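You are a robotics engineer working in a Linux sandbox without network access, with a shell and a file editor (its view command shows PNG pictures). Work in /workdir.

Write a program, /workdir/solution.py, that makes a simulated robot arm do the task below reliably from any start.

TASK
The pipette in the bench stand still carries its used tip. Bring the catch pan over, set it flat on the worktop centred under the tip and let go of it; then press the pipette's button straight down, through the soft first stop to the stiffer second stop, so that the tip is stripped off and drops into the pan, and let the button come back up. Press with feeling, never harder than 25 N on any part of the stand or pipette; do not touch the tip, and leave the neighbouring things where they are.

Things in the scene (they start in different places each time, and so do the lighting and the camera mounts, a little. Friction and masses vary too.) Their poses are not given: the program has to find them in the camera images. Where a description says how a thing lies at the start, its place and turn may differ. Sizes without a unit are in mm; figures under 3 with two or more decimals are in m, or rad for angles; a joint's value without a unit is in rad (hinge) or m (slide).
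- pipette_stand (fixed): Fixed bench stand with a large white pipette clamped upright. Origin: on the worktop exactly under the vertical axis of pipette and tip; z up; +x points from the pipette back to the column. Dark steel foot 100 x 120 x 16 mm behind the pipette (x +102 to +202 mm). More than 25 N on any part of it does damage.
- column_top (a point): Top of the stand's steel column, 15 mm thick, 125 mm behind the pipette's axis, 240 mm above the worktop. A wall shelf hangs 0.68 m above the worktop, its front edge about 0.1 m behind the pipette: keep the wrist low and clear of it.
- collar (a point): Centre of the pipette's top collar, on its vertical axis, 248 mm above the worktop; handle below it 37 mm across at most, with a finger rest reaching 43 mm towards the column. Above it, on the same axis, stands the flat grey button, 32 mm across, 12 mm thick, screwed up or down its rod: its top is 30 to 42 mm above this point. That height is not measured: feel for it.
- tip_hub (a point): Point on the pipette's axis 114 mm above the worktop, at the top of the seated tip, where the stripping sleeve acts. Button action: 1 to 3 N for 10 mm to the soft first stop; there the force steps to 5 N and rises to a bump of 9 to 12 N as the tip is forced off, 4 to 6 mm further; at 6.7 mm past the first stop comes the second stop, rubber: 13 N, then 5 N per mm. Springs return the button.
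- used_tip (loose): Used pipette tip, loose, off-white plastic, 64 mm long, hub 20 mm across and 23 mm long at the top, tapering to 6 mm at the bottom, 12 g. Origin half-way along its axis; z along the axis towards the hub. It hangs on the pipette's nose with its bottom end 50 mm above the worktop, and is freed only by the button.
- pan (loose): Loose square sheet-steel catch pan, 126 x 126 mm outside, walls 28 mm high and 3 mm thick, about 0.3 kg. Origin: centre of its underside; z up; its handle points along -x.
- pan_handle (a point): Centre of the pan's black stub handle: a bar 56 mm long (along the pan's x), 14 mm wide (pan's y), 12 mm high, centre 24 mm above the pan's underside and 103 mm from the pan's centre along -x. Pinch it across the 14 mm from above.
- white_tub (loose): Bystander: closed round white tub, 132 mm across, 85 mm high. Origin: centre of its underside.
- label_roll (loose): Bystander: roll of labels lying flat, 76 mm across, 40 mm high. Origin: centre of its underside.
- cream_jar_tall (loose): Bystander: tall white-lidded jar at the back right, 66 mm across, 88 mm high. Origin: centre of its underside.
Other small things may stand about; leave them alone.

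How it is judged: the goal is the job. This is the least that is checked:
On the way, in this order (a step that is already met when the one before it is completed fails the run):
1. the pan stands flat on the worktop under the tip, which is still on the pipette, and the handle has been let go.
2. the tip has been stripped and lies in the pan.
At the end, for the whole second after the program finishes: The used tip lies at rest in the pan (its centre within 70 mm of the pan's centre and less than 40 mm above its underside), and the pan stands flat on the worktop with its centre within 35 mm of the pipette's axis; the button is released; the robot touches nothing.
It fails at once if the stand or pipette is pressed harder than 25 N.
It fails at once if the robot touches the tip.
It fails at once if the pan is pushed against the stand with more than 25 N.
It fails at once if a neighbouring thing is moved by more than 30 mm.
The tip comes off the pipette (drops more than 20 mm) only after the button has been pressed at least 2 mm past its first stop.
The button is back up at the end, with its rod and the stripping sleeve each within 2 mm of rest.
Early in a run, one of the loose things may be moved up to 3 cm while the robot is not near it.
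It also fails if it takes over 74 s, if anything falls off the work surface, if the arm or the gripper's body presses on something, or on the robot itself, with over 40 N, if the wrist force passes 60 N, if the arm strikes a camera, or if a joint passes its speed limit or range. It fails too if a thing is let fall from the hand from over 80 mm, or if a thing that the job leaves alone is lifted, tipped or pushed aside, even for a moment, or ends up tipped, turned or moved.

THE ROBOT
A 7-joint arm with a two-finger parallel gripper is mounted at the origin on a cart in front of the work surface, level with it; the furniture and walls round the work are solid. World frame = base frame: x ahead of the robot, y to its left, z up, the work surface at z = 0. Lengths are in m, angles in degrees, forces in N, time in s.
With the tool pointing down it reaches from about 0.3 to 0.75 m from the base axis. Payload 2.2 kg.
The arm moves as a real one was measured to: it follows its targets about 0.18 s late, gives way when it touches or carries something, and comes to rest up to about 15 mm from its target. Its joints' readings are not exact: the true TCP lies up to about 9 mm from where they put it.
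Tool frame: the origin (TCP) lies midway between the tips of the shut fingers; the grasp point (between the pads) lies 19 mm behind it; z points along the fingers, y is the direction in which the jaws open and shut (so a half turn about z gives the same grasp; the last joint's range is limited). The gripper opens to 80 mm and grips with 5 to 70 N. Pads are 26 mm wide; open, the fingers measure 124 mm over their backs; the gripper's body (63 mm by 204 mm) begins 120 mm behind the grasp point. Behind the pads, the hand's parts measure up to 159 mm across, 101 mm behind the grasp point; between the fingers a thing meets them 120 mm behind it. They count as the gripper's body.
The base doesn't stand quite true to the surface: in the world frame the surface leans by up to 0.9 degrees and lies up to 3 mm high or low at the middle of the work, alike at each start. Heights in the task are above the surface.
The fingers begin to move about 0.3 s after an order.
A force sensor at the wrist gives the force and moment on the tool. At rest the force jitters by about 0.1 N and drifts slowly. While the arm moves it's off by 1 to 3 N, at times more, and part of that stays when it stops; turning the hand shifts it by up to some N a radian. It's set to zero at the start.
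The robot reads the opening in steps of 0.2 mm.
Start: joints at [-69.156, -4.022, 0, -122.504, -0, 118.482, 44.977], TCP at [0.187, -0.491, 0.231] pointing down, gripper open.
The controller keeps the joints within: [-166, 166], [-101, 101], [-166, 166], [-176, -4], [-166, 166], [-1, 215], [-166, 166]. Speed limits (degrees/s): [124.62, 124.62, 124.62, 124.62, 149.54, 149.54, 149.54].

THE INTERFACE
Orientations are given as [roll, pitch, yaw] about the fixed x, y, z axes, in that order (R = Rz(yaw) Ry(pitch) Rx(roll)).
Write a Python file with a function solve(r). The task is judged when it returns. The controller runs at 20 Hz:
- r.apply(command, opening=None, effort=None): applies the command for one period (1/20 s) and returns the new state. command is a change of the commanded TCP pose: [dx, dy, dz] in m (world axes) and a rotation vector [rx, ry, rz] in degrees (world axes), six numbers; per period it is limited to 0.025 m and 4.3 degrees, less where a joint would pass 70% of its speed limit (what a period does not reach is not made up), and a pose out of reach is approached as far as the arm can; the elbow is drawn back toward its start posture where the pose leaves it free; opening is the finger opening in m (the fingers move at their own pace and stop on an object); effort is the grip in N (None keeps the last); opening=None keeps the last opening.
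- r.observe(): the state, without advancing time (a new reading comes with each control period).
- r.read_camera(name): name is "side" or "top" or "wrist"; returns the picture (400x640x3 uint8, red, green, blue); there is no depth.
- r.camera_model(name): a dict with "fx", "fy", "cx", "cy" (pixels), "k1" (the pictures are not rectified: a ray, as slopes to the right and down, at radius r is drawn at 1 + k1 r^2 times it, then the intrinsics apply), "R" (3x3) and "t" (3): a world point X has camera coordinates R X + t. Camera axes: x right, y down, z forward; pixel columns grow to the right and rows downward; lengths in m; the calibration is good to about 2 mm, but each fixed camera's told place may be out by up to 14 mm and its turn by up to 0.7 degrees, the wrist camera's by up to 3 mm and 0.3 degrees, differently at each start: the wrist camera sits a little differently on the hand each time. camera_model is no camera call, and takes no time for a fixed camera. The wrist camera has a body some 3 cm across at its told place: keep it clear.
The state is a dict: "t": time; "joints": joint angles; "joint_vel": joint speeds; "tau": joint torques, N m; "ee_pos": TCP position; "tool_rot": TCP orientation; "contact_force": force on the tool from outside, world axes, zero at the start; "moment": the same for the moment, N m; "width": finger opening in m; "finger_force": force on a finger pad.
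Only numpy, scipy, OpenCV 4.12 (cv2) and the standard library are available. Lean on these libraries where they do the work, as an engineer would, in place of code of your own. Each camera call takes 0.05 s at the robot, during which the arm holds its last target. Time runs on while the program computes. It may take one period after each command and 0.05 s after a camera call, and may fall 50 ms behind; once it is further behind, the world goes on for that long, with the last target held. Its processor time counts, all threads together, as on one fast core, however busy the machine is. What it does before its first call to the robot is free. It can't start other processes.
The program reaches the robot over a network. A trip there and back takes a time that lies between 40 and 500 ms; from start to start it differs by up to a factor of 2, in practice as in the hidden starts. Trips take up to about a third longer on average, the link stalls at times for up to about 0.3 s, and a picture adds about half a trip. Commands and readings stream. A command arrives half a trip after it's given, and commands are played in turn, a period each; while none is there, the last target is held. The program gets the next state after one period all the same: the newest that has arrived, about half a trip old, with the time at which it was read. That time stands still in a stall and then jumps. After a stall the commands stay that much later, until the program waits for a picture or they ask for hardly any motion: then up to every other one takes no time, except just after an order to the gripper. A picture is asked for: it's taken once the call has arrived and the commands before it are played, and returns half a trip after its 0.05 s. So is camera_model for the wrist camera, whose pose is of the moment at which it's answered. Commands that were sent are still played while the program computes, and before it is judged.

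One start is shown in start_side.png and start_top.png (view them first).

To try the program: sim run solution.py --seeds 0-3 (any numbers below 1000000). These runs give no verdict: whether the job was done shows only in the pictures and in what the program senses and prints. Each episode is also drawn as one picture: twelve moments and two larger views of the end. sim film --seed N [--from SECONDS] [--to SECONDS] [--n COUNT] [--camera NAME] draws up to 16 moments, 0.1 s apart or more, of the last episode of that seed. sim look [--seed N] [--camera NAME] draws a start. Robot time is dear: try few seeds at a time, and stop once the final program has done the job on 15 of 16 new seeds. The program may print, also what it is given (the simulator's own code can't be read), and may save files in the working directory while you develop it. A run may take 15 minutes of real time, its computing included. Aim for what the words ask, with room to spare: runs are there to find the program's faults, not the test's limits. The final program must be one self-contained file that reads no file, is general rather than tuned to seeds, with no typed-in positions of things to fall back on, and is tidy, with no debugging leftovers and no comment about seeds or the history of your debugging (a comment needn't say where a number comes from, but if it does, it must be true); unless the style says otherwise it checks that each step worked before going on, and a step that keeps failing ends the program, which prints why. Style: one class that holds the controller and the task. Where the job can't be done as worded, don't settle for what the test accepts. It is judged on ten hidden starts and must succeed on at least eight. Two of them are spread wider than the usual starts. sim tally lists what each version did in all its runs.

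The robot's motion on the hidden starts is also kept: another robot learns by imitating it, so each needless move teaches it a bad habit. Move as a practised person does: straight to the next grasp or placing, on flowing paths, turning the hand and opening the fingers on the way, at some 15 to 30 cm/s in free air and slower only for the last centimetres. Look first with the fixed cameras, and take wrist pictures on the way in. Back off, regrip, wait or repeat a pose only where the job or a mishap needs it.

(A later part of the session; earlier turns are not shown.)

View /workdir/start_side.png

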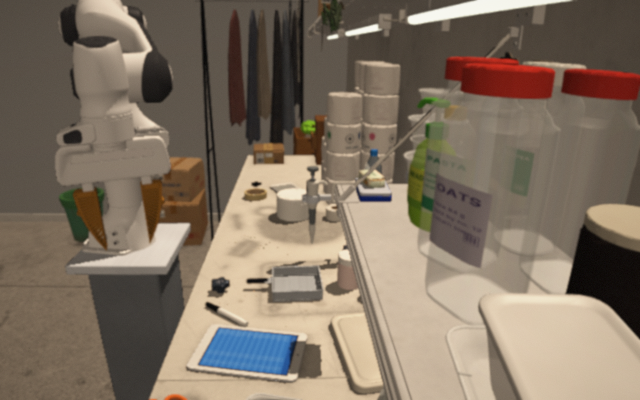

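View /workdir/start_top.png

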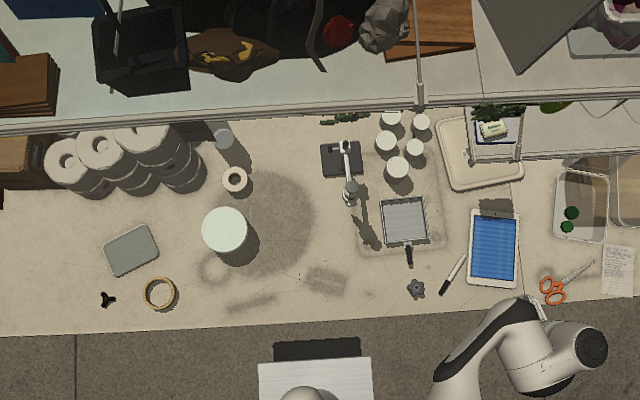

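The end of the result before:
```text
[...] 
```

```bash
cd /workdir; cat > vis.py <<'E'
import cv2
import numpy as np
from scipy.ndimage import maximum_filter
from scipy.optimize import minimize

PAN_HALF, PAN_WALL, PAN_HEIGHT = 0.063, 0.003, 0.028
HANDLE_X, HANDLE_HALF, HANDLE_Z = (-0.131, -0.075), 0.007, 0.024
FOOT_X, FOOT_HALF, FOOT_HEIGHT = (0.102, 0.202), 0.060, 0.016
COLUMN_X, COLUMN_RADIUS, COLUMN_HEIGHT = 0.125, 0.0075, 0.240
BUTTON_RADIUS, BUTTON_Z = 0.016, 0.284
BYSTANDERS = ((0.066, 0.085), (0.038, 0.040), (0.033, 0.088))
WORK_X, WORK_Y = (0.28, 0.86), (-0.50, 0.50)
MAP_STEP = 0.002


def rot_z(yaw):
    c, s = np.cos(yaw), np.sin(yaw)
    return np.array([[c, -s, 0], [s, c, 0], [0, 0, 1]])


def to_world(pose, points):
    return np.asarray(points) @ rot_z(pose[3]).T + pose[:3]


def eye_of(cam):
    return -cam["R"].T @ cam["t"]


def project(cam, points):
    c = points @ cam["R"].T + cam["t"]
    u = c[..., :2] / np.maximum(c[..., 2:], 0.02)
    r2 = np.minimum((u * u).sum(-1, keepdims=True), 2.0)
    return u * (1 + cam["k1"] * r2) * [cam["fx"], cam["fy"]] + [cam["cx"], cam["cy"]]


def line(a, b, shade=0, weight=1.0, step=0.007):
    """Edge samples: point, direction, shade (+1: darker on its left, 0: either), weight."""
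    a, b = np.array(a, float), np.array(b, float)
    length = np.linalg.norm(b - a)
    u = np.linspace(0.06, 0.94, max(3, int(length / step)))[:, None]
    return np.hstack([a + u * (b - a), np.tile([*(b - a) / length, shade, weight], (len(u), 1))])


def circle(x, z, radius, shade, weight=1.0, count=32):
    a = np.linspace(0, 2 * np.pi, count, endpoint=False)
    c, s, one = np.cos(a), np.sin(a), np.ones(count)
    return np.column_stack([x + radius * c, radius * s, z * one, -s, c, 0 * one, shade * one, weight * one])


def sides(x0, x1, half):
    """Sides of a rectangle, anticlockwise, each with its outward normal."""
    corners = np.array([[x0, -half], [x1, -half], [x1, half], [x0, half]])
    return zip(corners, np.roll(corners, -1, 0), np.array([[0, -1], [1, 0], [0, 1], [-1, 0]]))


def pan_edges(eye):
    edges, inner = [], PAN_HALF - PAN_WALL
    for half, low, sign in ((PAN_HALF, 0.0, 1), (inner, PAN_WALL, -1)):
        for a, b, normal in sides(-half, half, half):
            edges.append(line([*a, PAN_HEIGHT], [*b, PAN_HEIGHT]))
            if sign * normal @ (eye[:2] - a) > 0.12 * eye[2]:
                edges.append(line([*a, low], [*b, low], weight=0.5))
    for a, b, normal in sides(*HANDLE_X, HANDLE_HALF):
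        z = HANDLE_Z - 0.003 * np.sign(normal @ (eye[:2] - a))
        edges.append(line([*a, z], [*b, z], 1, 2.0, 0.004))
    return np.vstack(edges)


def post_edges(eye, x, radius, z0, z1):
    """The two outlines of a dark upright rod."""
    towards = eye[:2] - [x, 0]
    left = np.array([towards[1], -towards[0]]) * radius / np.linalg.norm(towards)
    a, b = [x, 0] + left, [x, 0] - left
    return np.vstack([line([*a, z1], [*a, z0], 1), line([*b, z0], [*b, z1], 1)])


def stand_edges(eye):
    edges = []
    for a, b, normal in sides(*FOOT_X, FOOT_HALF):
        z = 0.002 if normal @ (eye[:2] - a) > 0 else FOOT_HEIGHT - 0.002
        edges.append(line([*a, z], [*b, z], 1, step=0.005))
    if abs(eye[1]) > 0.3 * eye[2]:
        edges.append(post_edges(eye, 0.0, 0.010, 0.116, 0.150))
        edges.append(post_edges(eye, COLUMN_X, COLUMN_RADIUS, 0.07, 0.15))
    else:
        edges.append(line([0.045, -0.006, 0.188], [0.108, -0.006, 0.188], -1))
        edges.append(line([0.108, 0.006, 0.188], [0.045, 0.006, 0.188], -1))
        edges.append(circle(0.0, BUTTON_Z, BUTTON_RADIUS, 1, count=24))
        edges.append(circle(COLUMN_X, COLUMN_HEIGHT, COLUMN_RADIUS, 1, count=10))
    return np.vstack(edges)


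def log_grey(image):
    return np.log(image.astype(np.float32).mean(2) + 8)


def gradient(grey, blur):
    """Brightness gradient, squashed so that faint and strong edges count nearly alike."""
    smooth = cv2.GaussianBlur(grey, (0, 0), blur)
    g = np.dstack([cv2.Scharr(smooth, -1, 1, 0), cv2.Scharr(smooth, -1, 0, 1)]) * np.float32(blur / 32)
    return g / (np.hypot(g[..., :1], g[..., 1:]) + np.float32(0.04))


def edge_scores(field, cam, edges, pose, shifts=None):
    """How well the edges lie on the picture's, at the pose shifted by each (dx, dy)."""
    points = to_world(pose, edges[:, :3])
    pixel = project(cam, points)
    along = project(cam, points + 1e-3 * edges[:, 3:6] @ rot_z(pose[3]).T) - pixel
    along = (along / np.linalg.norm(along, axis=1, keepdims=True)).astype(np.float32)
    grid = pixel[None].astype(np.float32)
    if shifts is not None:
        slope = np.array([(project(cam, points + d) - pixel).ravel() * 1e3 for d in 1e-3 * np.eye(3)[:2]])
        grid = grid + (shifts @ slope).astype(np.float32).reshape(len(shifts), -1, 2)
    g = cv2.remap(field, grid, None, cv2.INTER_LINEAR)
    across = g[..., 1] * along[:, 0] - g[..., 0] * along[:, 1]
    shade, weight = edges[:, 6].astype(np.float32), edges[:, 7]
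    return np.where(shade == 0, np.abs(across), across * shade) @ weight / weight.sum()


def fit(view, model, guess, reach, turn, free_height=False):
    """Best pose of an edge model within reach and turn of a guess, and its score."""
    cam, guess = view["cam"], np.array(guess, float)
    edges_at = lambda p: model(rot_z(-p[3]) @ (eye_of(cam) - p[:3]))
    edges = edges_at(guess)
    pixel = (eye_of(cam)[2] - edges[:, 2].mean() - guess[2]) / cam["fx"]
    step = 2 * pixel if pixel < 0.002 else pixel
    span = np.arange(-np.ceil(reach / step), np.ceil(reach / step) + 1) * step
    shifts = np.stack(np.meshgrid(span, span), -1).reshape(-1, 2)
    turns = np.linspace(-turn, turn, 2 * int(np.ceil(turn * 0.08 / step)) + 1)
    scores = np.array([edge_scores(view["coarse"], cam, edges, guess + [0, 0, 0, a], shifts) for a in turns])
    i, j = np.unravel_index(scores.argmax(), scores.shape)
    start = guess + [*shifts[j], 0, turns[i]]
    edges = edges_at(start)
    moves = [[pixel, 0, 0, 0], [0, pixel, 0, 0]]
    if turn:
        moves.append([0, 0, 0, pixel / 0.1])
    if free_height:
        sight = eye_of(cam) - to_world(start, edges[:, :3].mean(0))
        moves.append([*(0.004 * sight / sight[2]), 0])
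    moves = np.array(moves)
    x = np.zeros(len(moves))
    for field in (view["coarse"], view["fine"]):
        best = minimize(lambda v: -edge_scores(field, cam, edges, start + v @ moves)[0], x, method="Nelder-Mead",
                        options=dict(initial_simplex=np.vstack([x, x + np.eye(len(x))]), xatol=0.1, fatol=1e-3))
        x = best.x
    return start + x @ moves, -best.fun


def make_view(image, cam):
    grey = log_grey(image)
    return dict(image=image, cam=cam, grey=grey, coarse=gradient(grey, 1.3), fine=gradient(grey, 0.7))


def plan_view(view, z, step):
    """The picture's brightness redrawn on the level z: rows along x, columns along y."""
    x, y = np.meshgrid(np.arange(*WORK_X, step), np.arange(*WORK_Y, step), indexing="ij")
    grid = project(view["cam"], np.dstack([x, y, np.full_like(x, z)])).astype(np.float32)
    return cv2.remap(view["grey"], grid, None, cv2.INTER_LINEAR, borderMode=cv2.BORDER_REPLICATE)


def candidates(view, edges, z, yaws, count, step=0.003):
    """Likeliest poses of a flat edge model anywhere on the worktop."""
    field = gradient(plan_view(view, z, step), 0.9)
    half = int(np.linalg.norm(edges[:, :2], axis=1).max() / step) + 2
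    scores = []
    for yaw in yaws:
        turned = edges[:, :6].reshape(-1, 2, 3) @ rot_z(yaw).T
        row, col = np.rint(turned[:, 0, :2] / step + half).astype(int).T
        kernel = np.zeros((2, 2 * half + 1, 2 * half + 1), np.float32)
        kernel[0, row, col] = -turned[:, 1, 0] * edges[:, 6] * edges[:, 7]
        kernel[1, row, col] = turned[:, 1, 1] * edges[:, 6] * edges[:, 7]
        scores.append(sum(cv2.filter2D(field[..., k], -1, kernel[k], borderType=cv2.BORDER_CONSTANT) for k in (0, 1)))
    best, which = np.max(scores, 0), np.argmax(scores, 0)
    peaks = np.argwhere(best == maximum_filter(best, 11))
    peaks = peaks[np.argsort(-best[tuple(peaks.T)])[:count]]
    return [np.array([WORK_X[0] + i * step, WORK_Y[0] + j * step, 0, yaws[which[i, j]]]) for i, j in peaks]


def find(view, model, flat, z, yaws, count):
    fits = [fit(view, model, c, 0.009, 0.12) for c in candidates(view, flat, z, yaws, count)]
    return sorted(fits, key=lambda f: -f[1])


def box(x0, x1, half, shade, weight=1.0):
    return np.vstack([line([*a, 0], [*b, 0], shade, weight, 0.004) for a, b, _ in sides(x0, x1, half)])


PAN_FLAT = np.vstack([box(*HANDLE_X, HANDLE_HALF, 1, 2.0), box(-0.065, 0.065, 0.065, 1, 0.5), box(-0.056, 0.056, 0.056, -1, 0.5)])
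FOOT_FLAT = box(*FOOT_X, FOOT_HALF, 1)


def draw(img, cam, model, pose, s, col=(0, 255, 0)):
    e = model(rot_z(-pose[3]) @ (eye_of(cam) - pose[:3]))
    for p in project(cam, to_world(pose, e[:, :3])):
        cv2.circle(img, tuple(np.rint(((p + .5) * s - .5) * 16).astype(int)), 10, col, -1, cv2.LINE_AA, 4)
E
cat > t1.py <<'E'
from vis import *
import pickle,time
cv2.setNumThreads(1)
T=pickle.load(open('tops.pkl','rb'));out={}
for s,(im,m) in T.items():
    t=time.process_time();v=make_view(im,m)
    P=find(v,pan_edges,PAN_FLAT,.026,np.radians(np.arange(-90,91,7.5)),4)
    S=find(v,stand_edges,FOOT_FLAT,.01,np.radians(np.arange(-48,49,8)),4)
    out[s]=(P[0][0],S[0][0])
    f=lambda P:'%4.0f %4.0f %3.0f sc %.2f %.2f'%(P[0][0][0]*1e3,P[0][0][1]*1e3,np.degrees(P[0][0][3]),P[0][1],P[1][1])
    print(s,'pan',f(P),'| stand',f(S),'%.2f'%(time.process_time()-t))
pickle.dump(out,open('det.pkl','wb'))
E
OPENBLAS_NUM_THREADS=1 python3 t1.py
```

```text
0 pan  533 -325 -29 sc 0.69 0.47 | stand  542  -25  -6 sc 0.77 0.77 0.39
1 pan  473  273  -4 sc 0.77 0.43 | stand  591   52 -16 sc 0.63 0.38 0.38
2 pan  636 -195 -14 sc 0.72 0.47 | stand  497  -21  -5 sc 0.65 0.65 0.38
3 pan  486 -211  -7 sc 0.70 0.40 | stand  551   13   3 sc 0.70 0.69 0.35
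4 pan  520  344   9 sc 0.81 0.40 | stand  581    3 -20 sc 0.57 0.57 0.38
5 pan  536 -289 -26 sc 0.79 0.45 | stand  605   19 -20 sc 0.61 0.31 0.38
6 pan  556 -260   9 sc 0.73 0.43 | stand  481  -63  -5 sc 0.72 0.72 0.38
7 pan  569  156 -33 sc 0.76 0.43 | stand  490  -54 -16 sc 0.79 0.29 0.37
8 pan  473 -356 -29 sc 0.79 0.40 | stand  556  162   6 sc 0.58 0.29 0.36
9 pan  508 -192 -19 sc 0.74 0.43 | stand  443   69  16 sc 0.67 0.33 0.36
10 pan  581  191 -25 sc 0.60 0.44 | stand  452  -82 -23 sc 0.53 0.53 0.37
11 pan  488  229  -4 sc 0.76 0.54 | stand  592   45 -15 sc 0.67 0.26 0.37
12 pan  503  165   5 sc 0.71 0.43 | stand  525   49 -16 sc 0.73 0.26 0.38
13 pan  587  152  13 sc 0.66 0.49 | stand  489  -48 -11 sc 0.74 0.74 0.38
14 pan  619  153 -19 sc 0.65 0.46 | stand  581  -76   0 sc 0.75 0.75 0.34
15 pan  500  297   7 sc 0.75 0.41 | stand  467   24 -25 sc 0.63 0.25 0.36
16 pan  504  208  12 sc 0.76 0.44 | stand  436  -60 -19 sc 0.75 0.36 0.37
17 pan  532  327  19 sc 0.75 0.37 | stand  466  -18   1 sc 0.69 0.69 0.38
18 pan  569  183  20 sc 0.75 0.35 | stand  557   87 -19 sc 0.56 0.36 0.38
19 pan  560  148 -25 sc 0.65 0.47 | stand  579   65 -14 sc 0.53 0.53 0.38
20 pan  461 -302 -26 sc 0.70 0.43 | stand  533   29   9 sc 0.76 0.32 0.36
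21 pan  498 -191  -0 sc 0.69 0.49 | stand  579   13 -14 sc 0.58 0.58 0.38
22 pan  551  256 -23 sc 0.73 0.40 | stand  559  -49  -4 sc 0.77 0.77 0.35
23 pan  486  236   4 sc 0.72 0.52 | stand  511   64 -15 sc 0.53 0.31 0.36
24 pan  488  252  12 sc 0.78 0.46 | stand  578  -51   5 sc 0.72 0.72 0.35
25 pan  499 -144  17 sc 0.59 0.37 | stand  434   22   9 sc 0.52 0.30 0.35
26 pan  502  202 -11 sc 0.71 0.39 | stand  541  -35   2 sc 0.58 0.58 0.35
27 pan  537  230  -3 sc 0.73 0.49 | stand  499   10  -7 sc 0.71 0.71 0.35
28 pan  555  178  -7 sc 0.78 0.47 | stand  462  -10  12 sc 0.74 0.74 0.33
29 pan  595  100  -6 sc 0.68 0.52 | stand  528  -63  -8 sc 0.79 0.79 0.34
30 pan  525 -329  15 sc 0.72 0.48 | stand  449   69  20 sc 0.54 0.54 0.34
31 pan  524  117  14 sc 0.63 0.43 | stand  506  -62 -13 sc 0.62 0.62 0.36
32 pan  528 -206 -13 sc 0.75 0.41 | stand  594   44  -4 sc 0.63 0.63 0.37
33 pan  500  254  -7 sc 0.61 0.44 | stand  552   75   2 sc 0.55 0.55 0.37
34 pan  539 -249  -3 sc 0.70 0.45 | stand  485  156   6 sc 0.57 0.57 0.36
35 pan  681  119 -22 sc 0.72 0.46 | stand  444 -125 -29 sc 0.59 0.59 0.37
36 pan  543  278  -6 sc 0.76 0.38 | stand  522 -117  -8 sc 0.68 0.68 0.38
37 pan  613 -297  -6 sc 0.73 0.49 | stand  464  -17   5 sc 0.60 0.60 0.37
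38 pan  622  163 -41 sc 0.72 0.46 | stand  458 -116  -5 sc 0.56 0.56 0.35
39 pan  569 -298  -4 sc 0.74 0.39 | stand  448   83   6 sc 0.73 0.73 0.36
40 pan  504 -290 -23 sc 0.68 0.41 | stand  487   13 -29 sc 0.47 0.32 0.35
41 pan  641  151  16 sc 0.73 0.38 | stand  585   -4   4 sc 0.63 0.63 0.38
42 pan  584  221   7 sc 0.75 0.41 | stand  502   -0   2 sc 0.66 0.66 0.34
43 pan  548 -303  11 sc 0.77 0.44 | stand  531   11  16 sc 0.69 0.31 0.36
44 pan  521 -301  -5 sc 0.72 0.40 | stand  475  -68   5 sc 0.67 0.67 0.35
45 pan  560  110 -27 sc 0.76 0.41 | stand  493  -75 -12 sc 0.69 0.69 0.35
46 pan  605 -163  14 sc 0.78 0.43 | stand  446  -25  10 sc 0.65 0.64 0.35
47 pan  543  319  39 sc 0.74 0.40 | stand  550  103  -1 sc 0.53 0.35 0.37
48 pan  501 -155   1 sc 0.75 0.46 | stand  596   13  -5 sc 0.64 0.64 0.34
49 pan  486  280  16 sc 0.69 0.45 | stand  597   15   7 sc 0.65 0.65 0.36
50 pan  538  338   2 sc 0.76 0.39 | stand  551   24  19 sc 0.64 0.64 0.34
51 pan  574  191  10 sc 0.75 0.44 | stand  567   61 -11 sc 0.54 0.54 0.32
52 pan  505  250  -5 sc 0.68 0.41 | stand  562   34 -20 sc 0.58 0.36 0.34
53 pan  556 -119   9 sc 0.76 0.38 | stand  484   61  20 sc 0.57 0.57 0.34
54 pan  477  281  32 sc 0.74 0.40 | stand  433  -40   4 sc 0.67 0.66 0.34
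55 pan  527 -287  12 sc 0.81 0.41 | stand  486   81 -13 sc 0.63 0.63 0.36
56 pan  582 -154   0 sc 0.67 0.37 | stand  543  -10  12 sc 0.65 0.65 0.37
57 pan  491 -261  -4 sc 0.72 0.39 | stand  548   49   1 sc 0.65 0.65 0.37
58 pan  452 -316  -3 sc 0.69 0.39 | stand  590   67  -8 sc 0.56 0.56 0.38
59 pan  658  123 -14 sc 0.67 0.42 | stand  444   20 -17 sc 0.49 0.48 0.37
60 pan  485  149 -21 sc 0.69 0.39 | stand  512   31  27 sc 0.60 0.29 0.38
61 pan  577  249  17 sc 0.81 0.43 | stand  451   29   9 sc 0.64 0.30 0.37
62 pan  495  221 -32 sc 0.77 0.41 | stand  549   91   3 sc 0.50 0.50 0.36
63 pan  562 -206   2 sc 0.74 0.42 | stand  441  151  12 sc 0.57 0.57 0.34
64 pan  642   84  -9 sc 0.75 0.43 | stand  472  -39 -12 sc 0.57 0.57 0.36
65 pan  636 -117  -6 sc 0.74 0.44 | stand  561   96   1 sc 0.56 0.56 0.35
66 pan  603 -104  24 sc 0.70 0.47 | stand  442   72   1 sc 0.54 0.54 0.37
67 pan  490 -292 -36 sc 0.71 0.40 | stand  472  -13  -3 sc 0.59 0.59 0.39
68 pan  609 -186  20 sc 0.70 0.70 | stand  500  -26   8 sc 0.68 0.68 0.39
69 pan  546  312  28 sc 0.74 0.45 | stand  500    1  10 sc 0.55 0.55 0.37
70 pan  491 -317   2 sc 0.61 0.36 | stand  486  -50  11 sc 0.68 0.68 0.36
71 pan  555 -176   5 sc 0.64 0.40 | stand  556  -94  -8 sc 0.64 0.64 0.33
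72 pan  546 -287 -13 sc 0.68 0.46 | stand  563   35 -10 sc 0.70 0.70 0.34
73 pan  454 -264 -18 sc 0.73 0.44 | stand  432  -47  10 sc 0.69 0.69 0.35
74 pan  518  199  30 sc 0.66 0.39 | stand  468  -73 -14 sc 0.57 0.57 0.35
75 pan  605 -193  21 sc 0.82 0.43 | stand  566  -15  18 sc 0.64 0.34 0.34
76 pan  448  257 -21 sc 0.70 0.41 | stand  438   84   3 sc 0.69 0.69 0.31
77 pan  534  306  29 sc 0.63 0.41 | stand  456   44  -9 sc 0.76 0.76 0.34
78 pan  657 -131  -3 sc 0.78 0.46 | stand  532   65  13 sc 0.75 0.75 0.34
79 pan  636 -160  31 sc 0.65 0.36 | stand  596   28  -6 sc 0.67 0.67 0.36
80 pan  493  296   1 sc 0.78 0.38 | stand  511  -32   3 sc 0.55 0.55 0.37
81 pan  610  109  13 sc 0.73 0.41 | stand  456  -83  -5 sc 0.55 0.53 0.38
82 pan  450 -321 -14 sc 0.72 0.43 | stand  453  -29  14 sc 0.70 0.70 0.35
83 pan  492 -244   9 sc 0.67 0.43 | stand  520 -102 -15 sc 0.71 0.71 0.37
84 pan  541  215  -3 sc 0.65 0.44 | stand  566   30   5 sc 0.71 0.71 0.37
85 pan  622 -265  -9 sc 0.75 0.49 | stand  484   -1  -2 sc 0.69 0.69 0.35
86 pan  518  161 -29 sc 0.56 0.36 | stand  450  -68  -4 sc 0.64 0.64 0.36
87 pan  548  217 -36 sc 0.72 0.38 | stand  584   -4 -15 sc 0.73 0.73 0.33
88 pan  545  323  12 sc 0.78 0.41 | stand  534   -2   0 sc 0.66 0.66 0.36
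89 pan  507 -254  18 sc 0.73 0.44 | stand  507    6 -18 sc 0.74 0.74 0.38
90 pan  482 -128  39 sc 0.55 0.37 | stand  598   15 -13 sc 0.55 0.55 0.36
91 pan  612  198 -14 sc 0.77 0.42 | stand  462  -76 -14 sc 0.78 0.78 0.37
92 pan  603  101 -43 sc 0.66 0.43 | stand  427 -138 -17 sc 0.64 0.31 0.38
93 pan  591 -155  34 sc 0.68 0.39 | stand  508   73  -0 sc 0.58 0.58 0.37
94 pan  542  214  23 sc 0.69 0.42 | stand  471  -71  16 sc 0.54 0.54 0.39
95 pan  495 -277  -5 sc 0.75 0.31 | stand  559   40 -11 sc 0.59 0.59 0.40
```

```bash
cd /workdir; cat > t2.py <<'E'
from vis import *
import pickle,time,sys
cv2.setNumThreads(1)
T=pickle.load(open('tops.pkl','rb'));D=pickle.load(open('det.pkl','rb'));I=[]
for s,(im,m) in T.items():
    t=time.process_time();v=make_view(im,m);S=1.0
    o=im[...,::-1].copy()
    draw(o,m,pan_edges,D[s][0],1);draw(o,m,stand_edges,D[s][1],1,(255,0,255));txt=''
    for (r,h),n in zip(BYSTANDERS,(2,2,6)):
        e=circle(0,h,r,-1)
        if h<.05: e=np.vstack([e,circle(0,h,.019,1,count=16)])
        F=[fit(v,lambda eye:e,c,.004,0) for c in candidates(v,e,h,[0],n)]
        txt+=' | '+' '.join('%.2f'%f[1] for f in F)
        for p,sc in F:
            if sc>.3:
                draw(o,m,lambda eye:e,p,1,(0,0,255));cv2.putText(o,'%d'%(sc*100),tuple((project(m,p[:3]+[0,0,h])+[-8,4]).astype(int)),0,.35,(255,0,0))
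    if s<30:print(s,txt,'%.2f'%(time.process_time()-t))
    I.append(cv2.putText(o[100:320,130:490].copy(),str(s),(5,20),0,.7,(0,0,255),2))
for p in range(3):cv2.imwrite(f'm{p}.png',np.vstack([np.hstack(I[k:k+5]) for k in range(30*p,30*p+30,5)]))
E
OPENBLAS_NUM_THREADS=1 python3 t2.py
```

View /workdir/m0.png

```text
0  | 0.64 0.31 | 0.71 0.47 | 0.73 0.72 0.53 0.49 0.36 0.40 0.10
1  | 0.66 0.35 | 0.70 0.41 | 0.73 0.55 0.57 0.41 0.41 0.36 0.10
2  | 0.63 0.37 | 0.73 0.42 | 0.72 0.60 0.48 0.44 0.40 0.42 0.10
3  | 0.73 0.35 | 0.68 0.51 | 0.69 0.67 0.54 0.41 0.44 0.40 0.10
4  | 0.42 0.35 | 0.63 0.51 | 0.72 0.54 0.41 0.40 0.39 0.40 0.10
5  | 0.50 0.30 | 0.59 0.50 | 0.73 0.52 0.51 0.42 0.40 0.38 0.10
6  | 0.50 0.36 | 0.60 0.44 | 0.69 0.53 0.41 0.41 0.38 0.36 0.10
7  | 0.52 0.36 | 0.66 0.52 | 0.74 0.53 0.53 0.41 0.41 0.41 0.10
8  | 0.56 0.36 | 0.62 0.49 | 0.73 0.48 0.44 0.43 0.40 0.35 0.10
9  | 0.50 0.33 | 0.62 0.42 | 0.74 0.63 0.43 0.43 0.39 0.39 0.10
10  | 0.60 0.30 | 0.61 0.46 | 0.70 0.67 0.55 0.38 0.40 0.39 0.10
11  | 0.75 0.33 | 0.75 0.35 | 0.58 0.58 0.63 0.58 0.43 0.41 0.09
12  | 0.52 0.33 | 0.65 0.50 | 0.72 0.67 0.54 0.43 0.41 0.41 0.09
13  | 0.66 0.36 | 0.72 0.45 | 0.73 0.71 0.52 0.47 0.42 0.38 0.09
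14  | 0.68 0.32 | 0.66 0.41 | 0.72 0.70 0.54 0.50 0.38 0.40 0.09
15  | 0.42 0.32 | 0.58 0.47 | 0.67 0.53 0.50 0.38 0.35 0.32 0.10
16  | 0.46 0.35 | 0.64 0.46 | 0.72 0.51 0.42 0.44 0.39 0.38 0.09
17  | 0.61 0.33 | 0.66 0.44 | 0.69 0.60 0.51 0.41 0.41 0.38 0.09
18  | 0.59 0.35 | 0.67 0.45 | 0.73 0.64 0.57 0.37 0.42 0.39 0.09
19  | 0.56 0.38 | 0.61 0.47 | 0.71 0.62 0.58 0.48 0.42 0.38 0.09
20  | 0.72 0.29 | 0.61 0.32 | 0.64 0.53 0.44 0.38 0.45 0.39 0.09
21  | 0.69 0.30 | 0.68 0.44 | 0.74 0.58 0.52 0.39 0.38 0.32 0.09
22  | 0.51 0.29 | 0.68 0.50 | 0.70 0.55 0.53 0.44 0.42 0.38 0.09
23  | 0.74 0.30 | 0.77 0.33 | 0.76 0.62 0.59 0.45 0.44 0.38 0.09
24  | 0.37 0.35 | 0.59 0.42 | 0.69 0.58 0.49 0.40 0.40 0.36 0.10
25  | 0.71 0.29 | 0.54 0.26 | 0.71 0.46 0.40 0.37 0.38 0.31 0.10
26  | 0.60 0.39 | 0.68 0.44 | 0.71 0.56 0.59 0.46 0.38 0.34 0.09
27  | 0.62 0.34 | 0.71 0.45 | 0.75 0.56 0.53 0.42 0.45 0.41 0.09
28  | 0.56 0.34 | 0.72 0.44 | 0.71 0.58 0.56 0.41 0.40 0.39 0.09
29  | 0.64 0.35 | 0.66 0.50 | 0.73 0.58 0.52 0.49 0.40 0.40 0.09
```

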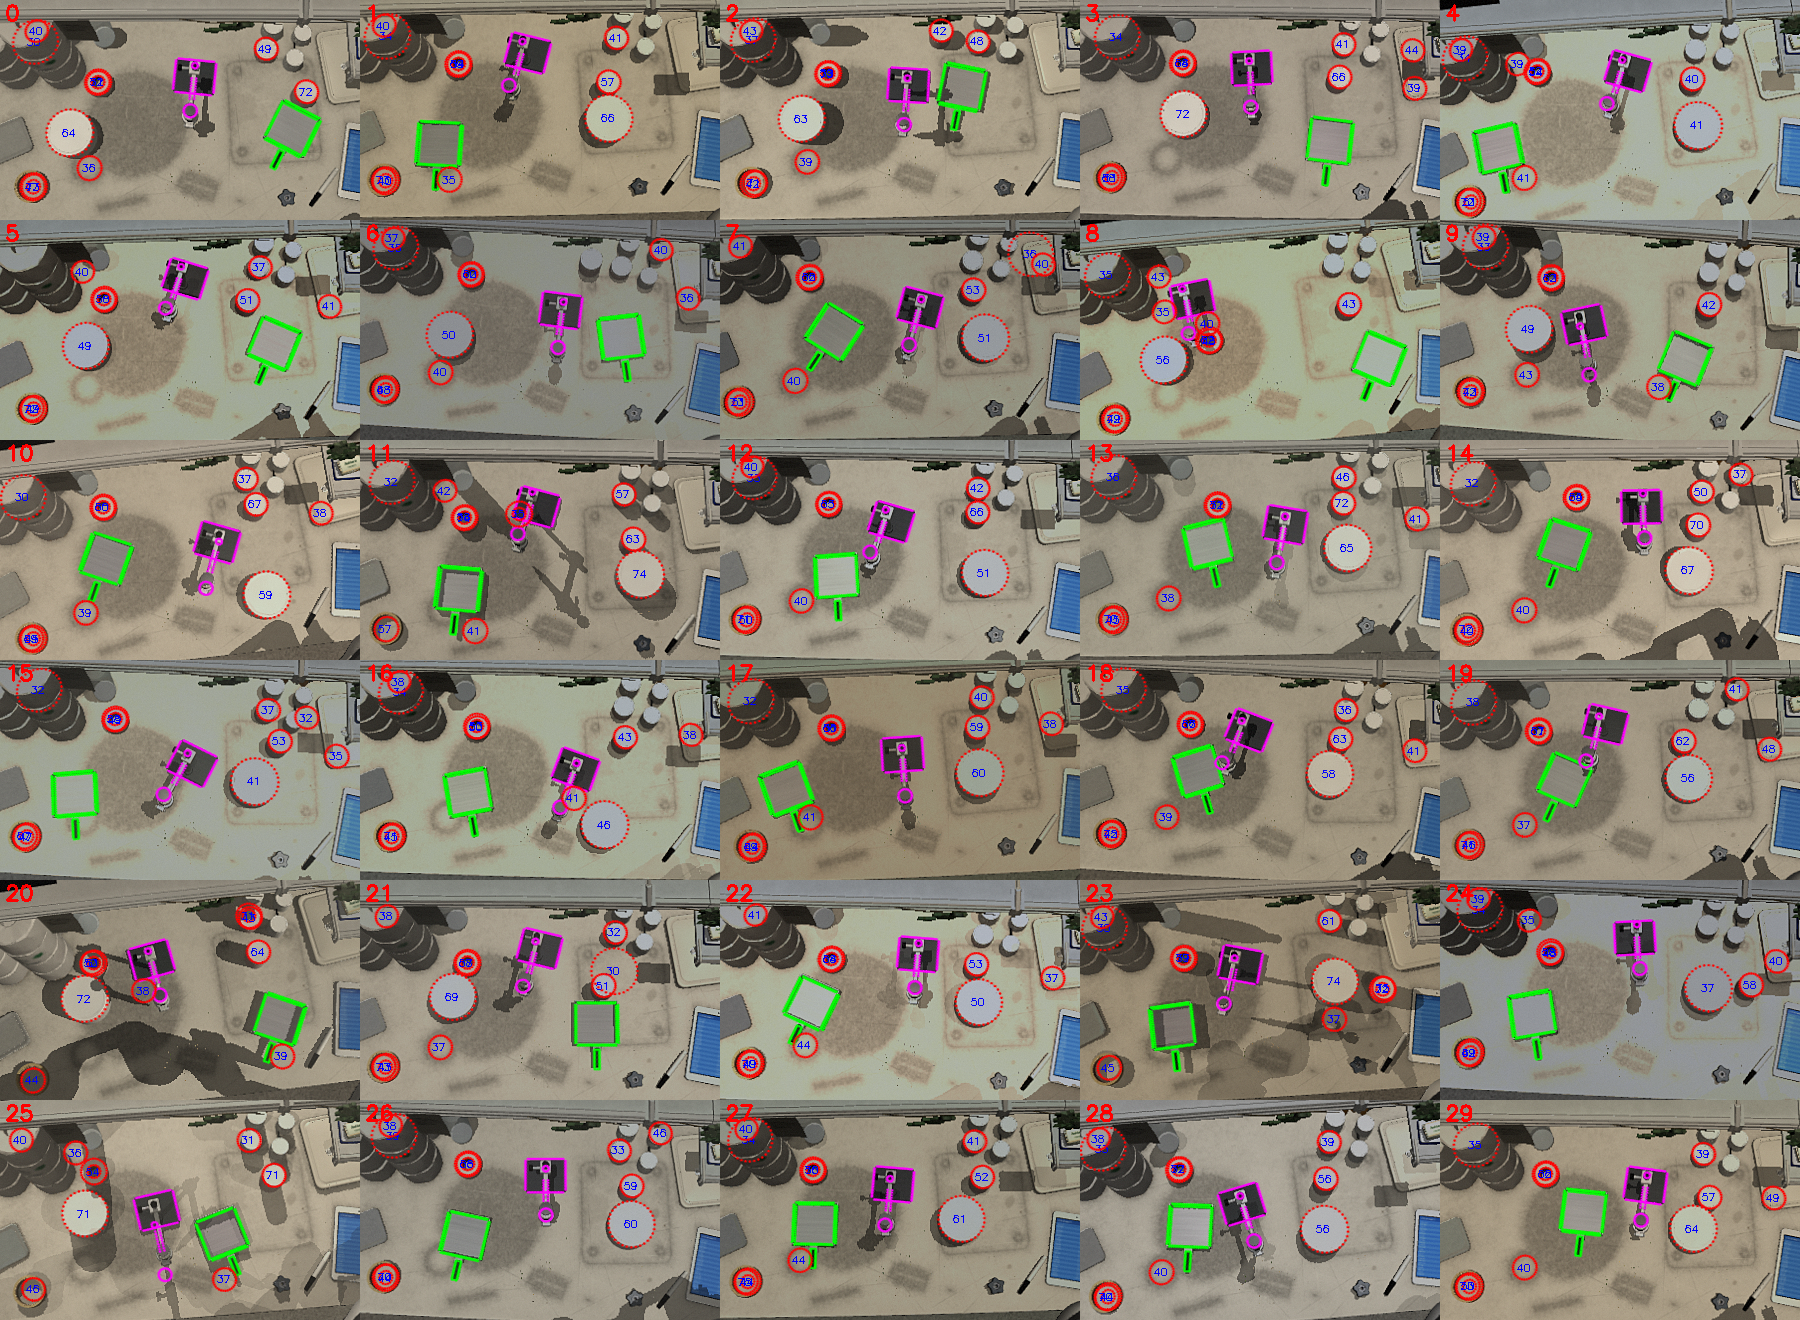

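```bash
cd /workdir; cat > t2.py <<'E'
from vis import *
import pickle,time,sys
cv2.setNumThreads(1)
T=pickle.load(open('tops.pkl','rb'));D=pickle.load(open('det.pkl','rb'));I=[]
for s,(im,m) in T.items():
    t=time.process_time();v=make_view(im[...,2:],m);S=1.0
    o=im[...,::-1].copy();txt=''
    tab=np.median(plan_view(v,0,.01))
    for (r,h),n in zip(((.066,.085),(.038,.04),(.032,.088)),(1,1,8)):
        e=circle(0,h,r,-1)
        if h<.05: e=np.vstack([e,circle(0,h,.019,1,count=32)])
        F=[fit(v,lambda eye:e,c,.003,0) for c in candidates(v,e,h,[0],n)]
        txt+=' | '
        for p,sc in F:
            px=project(m,to_world(p,circle(0,h,.75*r,0)[:,:3])).astype(np.float32)
            w=np.median(cv2.remap(v['grey'],px[None],None,1))-tab
            if sc>.4:txt+=' %.2f/%.2f'%(sc,w)
            if n==1 or sc>.42 and w>.1:
                draw(o,m,lambda eye:e,p,1,(0,0,255));cv2.putText(o,'%d'%(sc*100),tuple((project(m,p[:3]+[0,0,h])+[-8,4]).astype(int)),0,.35,(255,0,0))
    if s<30:print(s,txt,'%.2f'%(time.process_time()-t))
    I.append(cv2.putText(o[100:320,130:490].copy(),str(s),(5,20),0,.7,(0,0,255),2))
for p in range(3):cv2.imwrite(f'm{p}.png',np.vstack([np.hstack(I[k:k+5]) for k in range(30*p,30*p+30,5)]))
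E
OPENBLAS_NUM_THREADS=1 python3 t2.py
```

View /workdir/m1.png

```text
0  |  0.67/0.33 |  0.76/0.18 |  0.77/0.05 0.77/0.26 0.64/0.26 0.45/0.18 0.10
1  |  0.70/0.30 |  0.74/0.17 |  0.79/0.03 0.71/0.29 0.59/0.28 0.47/0.17 0.09
2  |  0.68/0.32 |  0.78/0.19 |  0.78/0.07 0.63/0.28 0.50/0.21 0.48/0.25 0.44/0.12 0.41/-0.01 0.44/0.02 0.40/-0.03 0.09
3  |  0.75/0.33 |  0.72/0.17 |  0.74/0.03 0.75/0.29 0.58/0.23 0.46/0.17 0.43/0.01 0.45/0.09 0.41/-0.04 0.09
4  |  0.54/0.19 |  0.74/0.18 |  0.78/0.06 0.66/0.19 0.51/0.18 0.45/0.00 0.44/0.18 0.41/0.03 0.09
5  |  0.63/0.22 |  0.74/0.16 |  0.79/0.04 0.74/0.23 0.51/0.16 0.55/0.23 0.41/0.04 0.41/-0.03 0.42/-0.10 0.08
6  |  0.59/0.14 |  0.71/0.13 |  0.80/0.05 0.48/0.14 0.57/0.14 0.48/0.13 0.43/-0.03 0.40/0.02 0.08
7  |  0.64/0.26 |  0.74/0.19 |  0.78/0.05 0.72/0.27 0.57/0.25 0.48/0.19 0.42/-0.02 0.40/0.04 0.08
8  |  0.70/0.27 |  0.71/-0.07 |  0.79/0.03 0.70/0.24 0.54/0.23 0.42/-0.17 0.43/0.01 0.45/-0.10 0.09
9  |  0.60/0.23 |  0.72/0.17 |  0.80/0.03 0.61/0.17 0.68/0.24 0.49/0.25 0.44/-0.05 0.08
10  |  0.65/0.33 |  0.67/0.15 |  0.75/0.04 0.75/0.27 0.56/0.26 0.49/0.17 0.41/-0.03 0.08
11  |  0.76/0.29 |  0.79/0.21 |  0.72/0.30 0.70/-0.00 0.72/0.29 0.49/0.21 0.45/-0.01 0.40/0.03 0.44/0.17 0.08
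12  |  0.63/0.24 |  0.73/0.16 |  0.75/0.03 0.77/0.24 0.61/0.23 0.49/0.16 0.41/0.00 0.43/-0.05 0.09
13  |  0.69/0.32 |  0.76/0.18 |  0.77/0.05 0.77/0.29 0.63/0.27 0.45/0.18 0.08
14  |  0.70/0.30 |  0.71/0.19 |  0.81/0.08 0.76/0.28 0.65/0.27 0.47/0.20 0.44/0.04 0.41/0.00 0.08
15  |  0.53/0.14 |  0.71/0.13 |  0.75/0.03 0.70/0.14 0.49/0.13 0.50/0.14 0.08
16  |  0.60/0.21 |  0.76/0.15 |  0.80/0.04 0.68/0.21 0.49/0.16 0.55/0.21 0.42/0.03 0.09
17  |  0.69/0.31 |  0.74/0.16 |  0.77/0.04 0.75/0.30 0.58/0.28 0.47/0.17 0.42/-0.12 0.40/0.08 0.41/-0.07 0.08
18  |  0.62/0.28 |  0.72/0.17 |  0.80/0.05 0.73/0.26 0.48/0.18 0.52/0.25 0.41/-0.04 0.41/0.09 0.08
19  |  0.63/0.31 |  0.68/0.15 |  0.76/0.04 0.75/0.28 0.49/0.17 0.51/0.26 0.46/0.06 0.08
20  |  0.73/0.30 |  0.68/0.15 |  0.69/0.28 0.58/-0.60 0.50/0.12 0.50/0.22 0.08
21  |  0.73/0.26 |  0.74/0.15 |  0.77/0.03 0.72/0.28 0.51/0.16 0.55/0.28 0.08
22  |  0.64/0.23 |  0.79/0.17 |  0.80/0.06 0.75/0.23 0.51/0.18 0.58/0.23 0.47/-0.01 0.55/-0.28 0.44/0.05 0.08
23  |  0.76/0.43 |  0.81/0.33 |  0.79/0.42 0.73/0.42 0.64/-0.20 0.47/0.34 0.44/0.26 0.08
24  |  0.47/0.07 |  0.70/0.07 |  0.79/0.04 0.72/0.08 0.48/0.07 0.43/0.05 0.48/0.09 0.42/-0.09 0.08
25  |  0.74/0.32 |  0.62/-0.20 |  0.79/0.32 0.49/0.32 0.52/-0.33 0.42/0.16 0.08
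26  |  0.67/0.28 |  0.74/0.18 |  0.79/0.05 0.72/0.27 0.49/0.19 0.51/0.26 0.46/0.00 0.46/-0.16 0.53/0.07 0.08
27  |  0.70/0.28 |  0.77/0.16 |  0.79/0.03 0.71/0.27 0.63/0.27 0.49/0.15 0.49/-0.04 0.08
28  |  0.63/0.22 |  0.77/0.16 |  0.81/0.02 0.70/0.22 0.49/0.17 0.55/0.23 0.42/-0.05 0.45/-0.27 0.40/-0.91 0.08
29  |  0.68/0.29 |  0.72/0.16 |  0.77/0.05 0.72/0.27 0.58/0.25 0.45/0.17 0.48/0.03 0.41/-0.03 0.08
```

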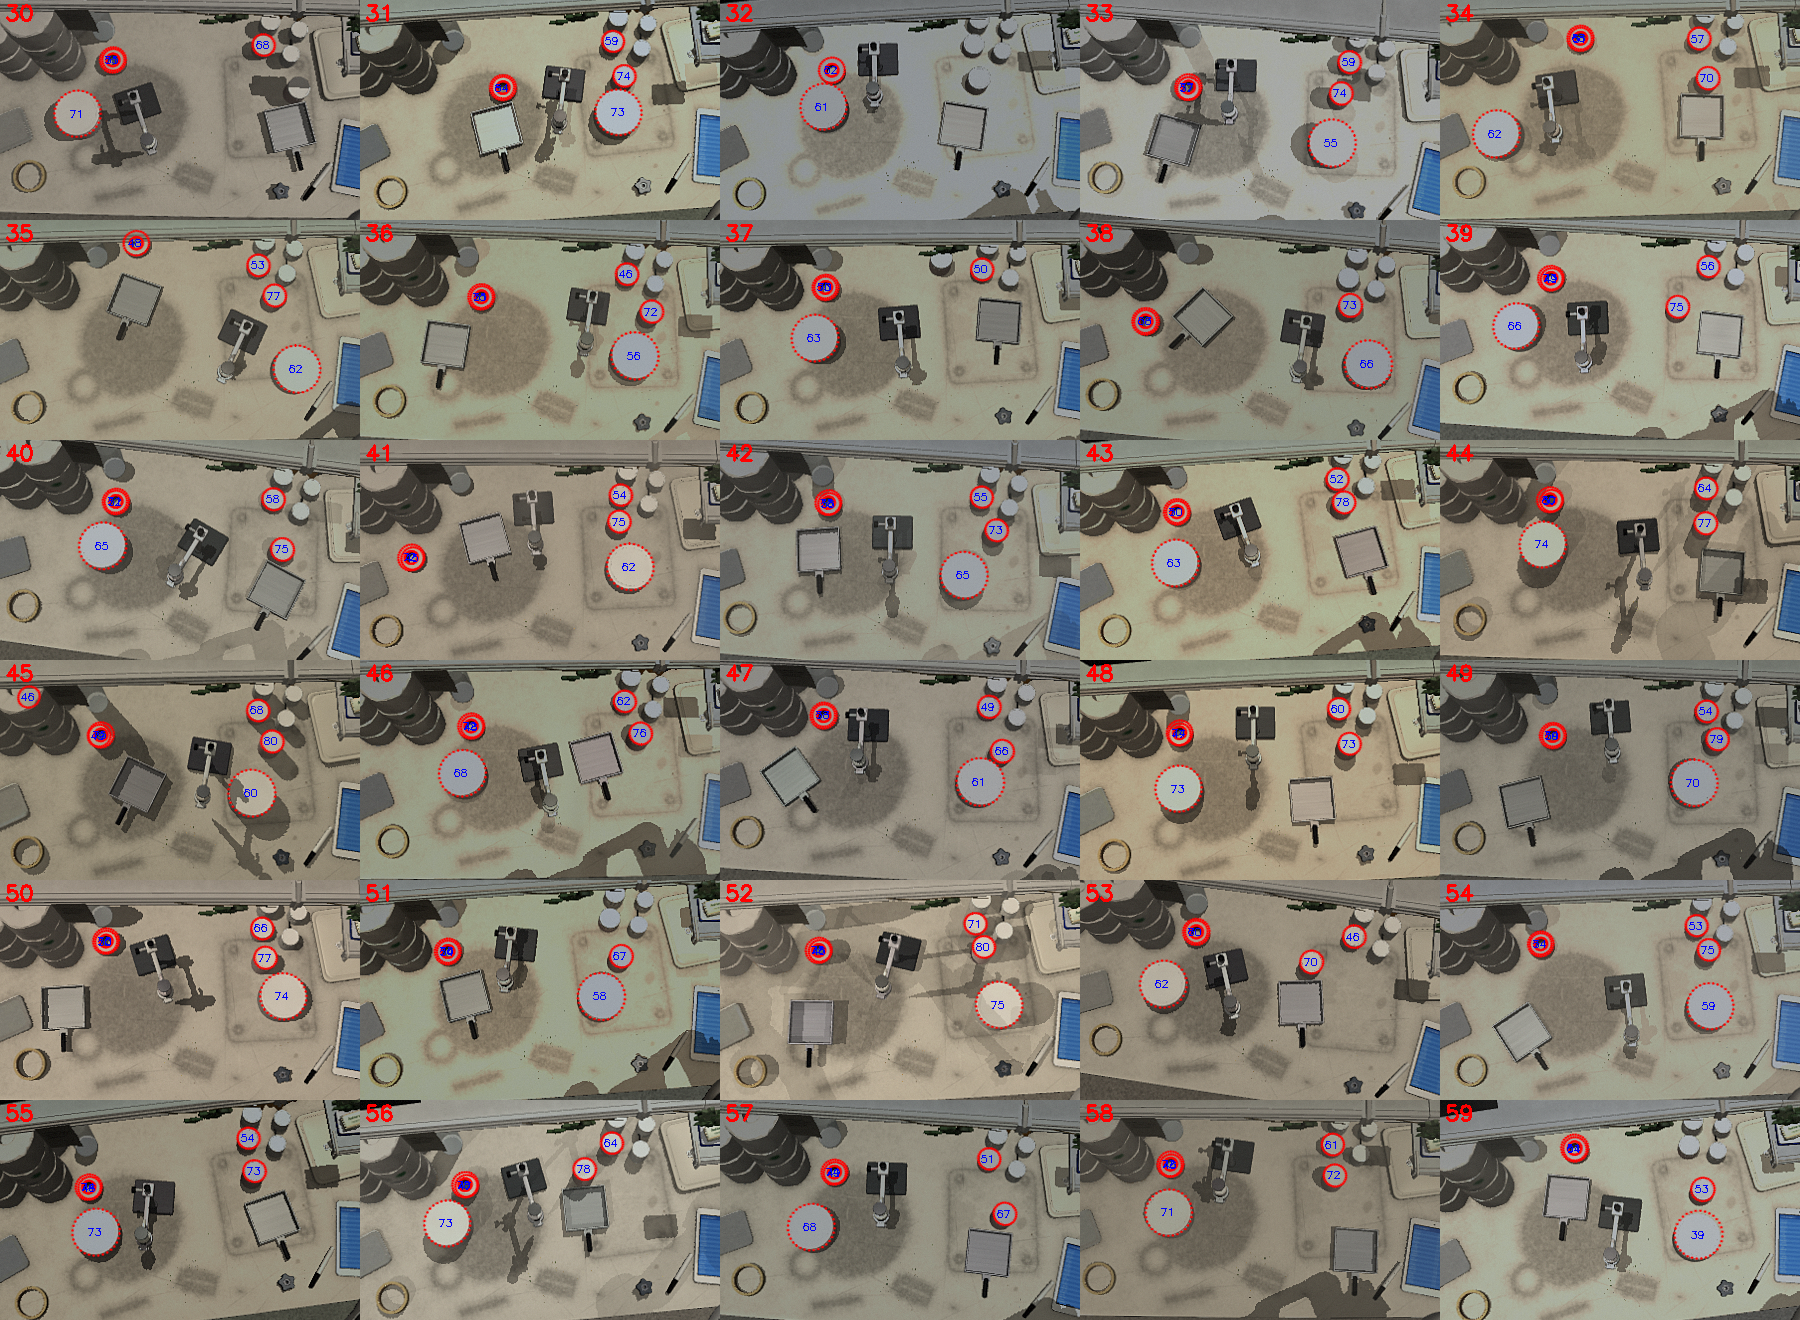

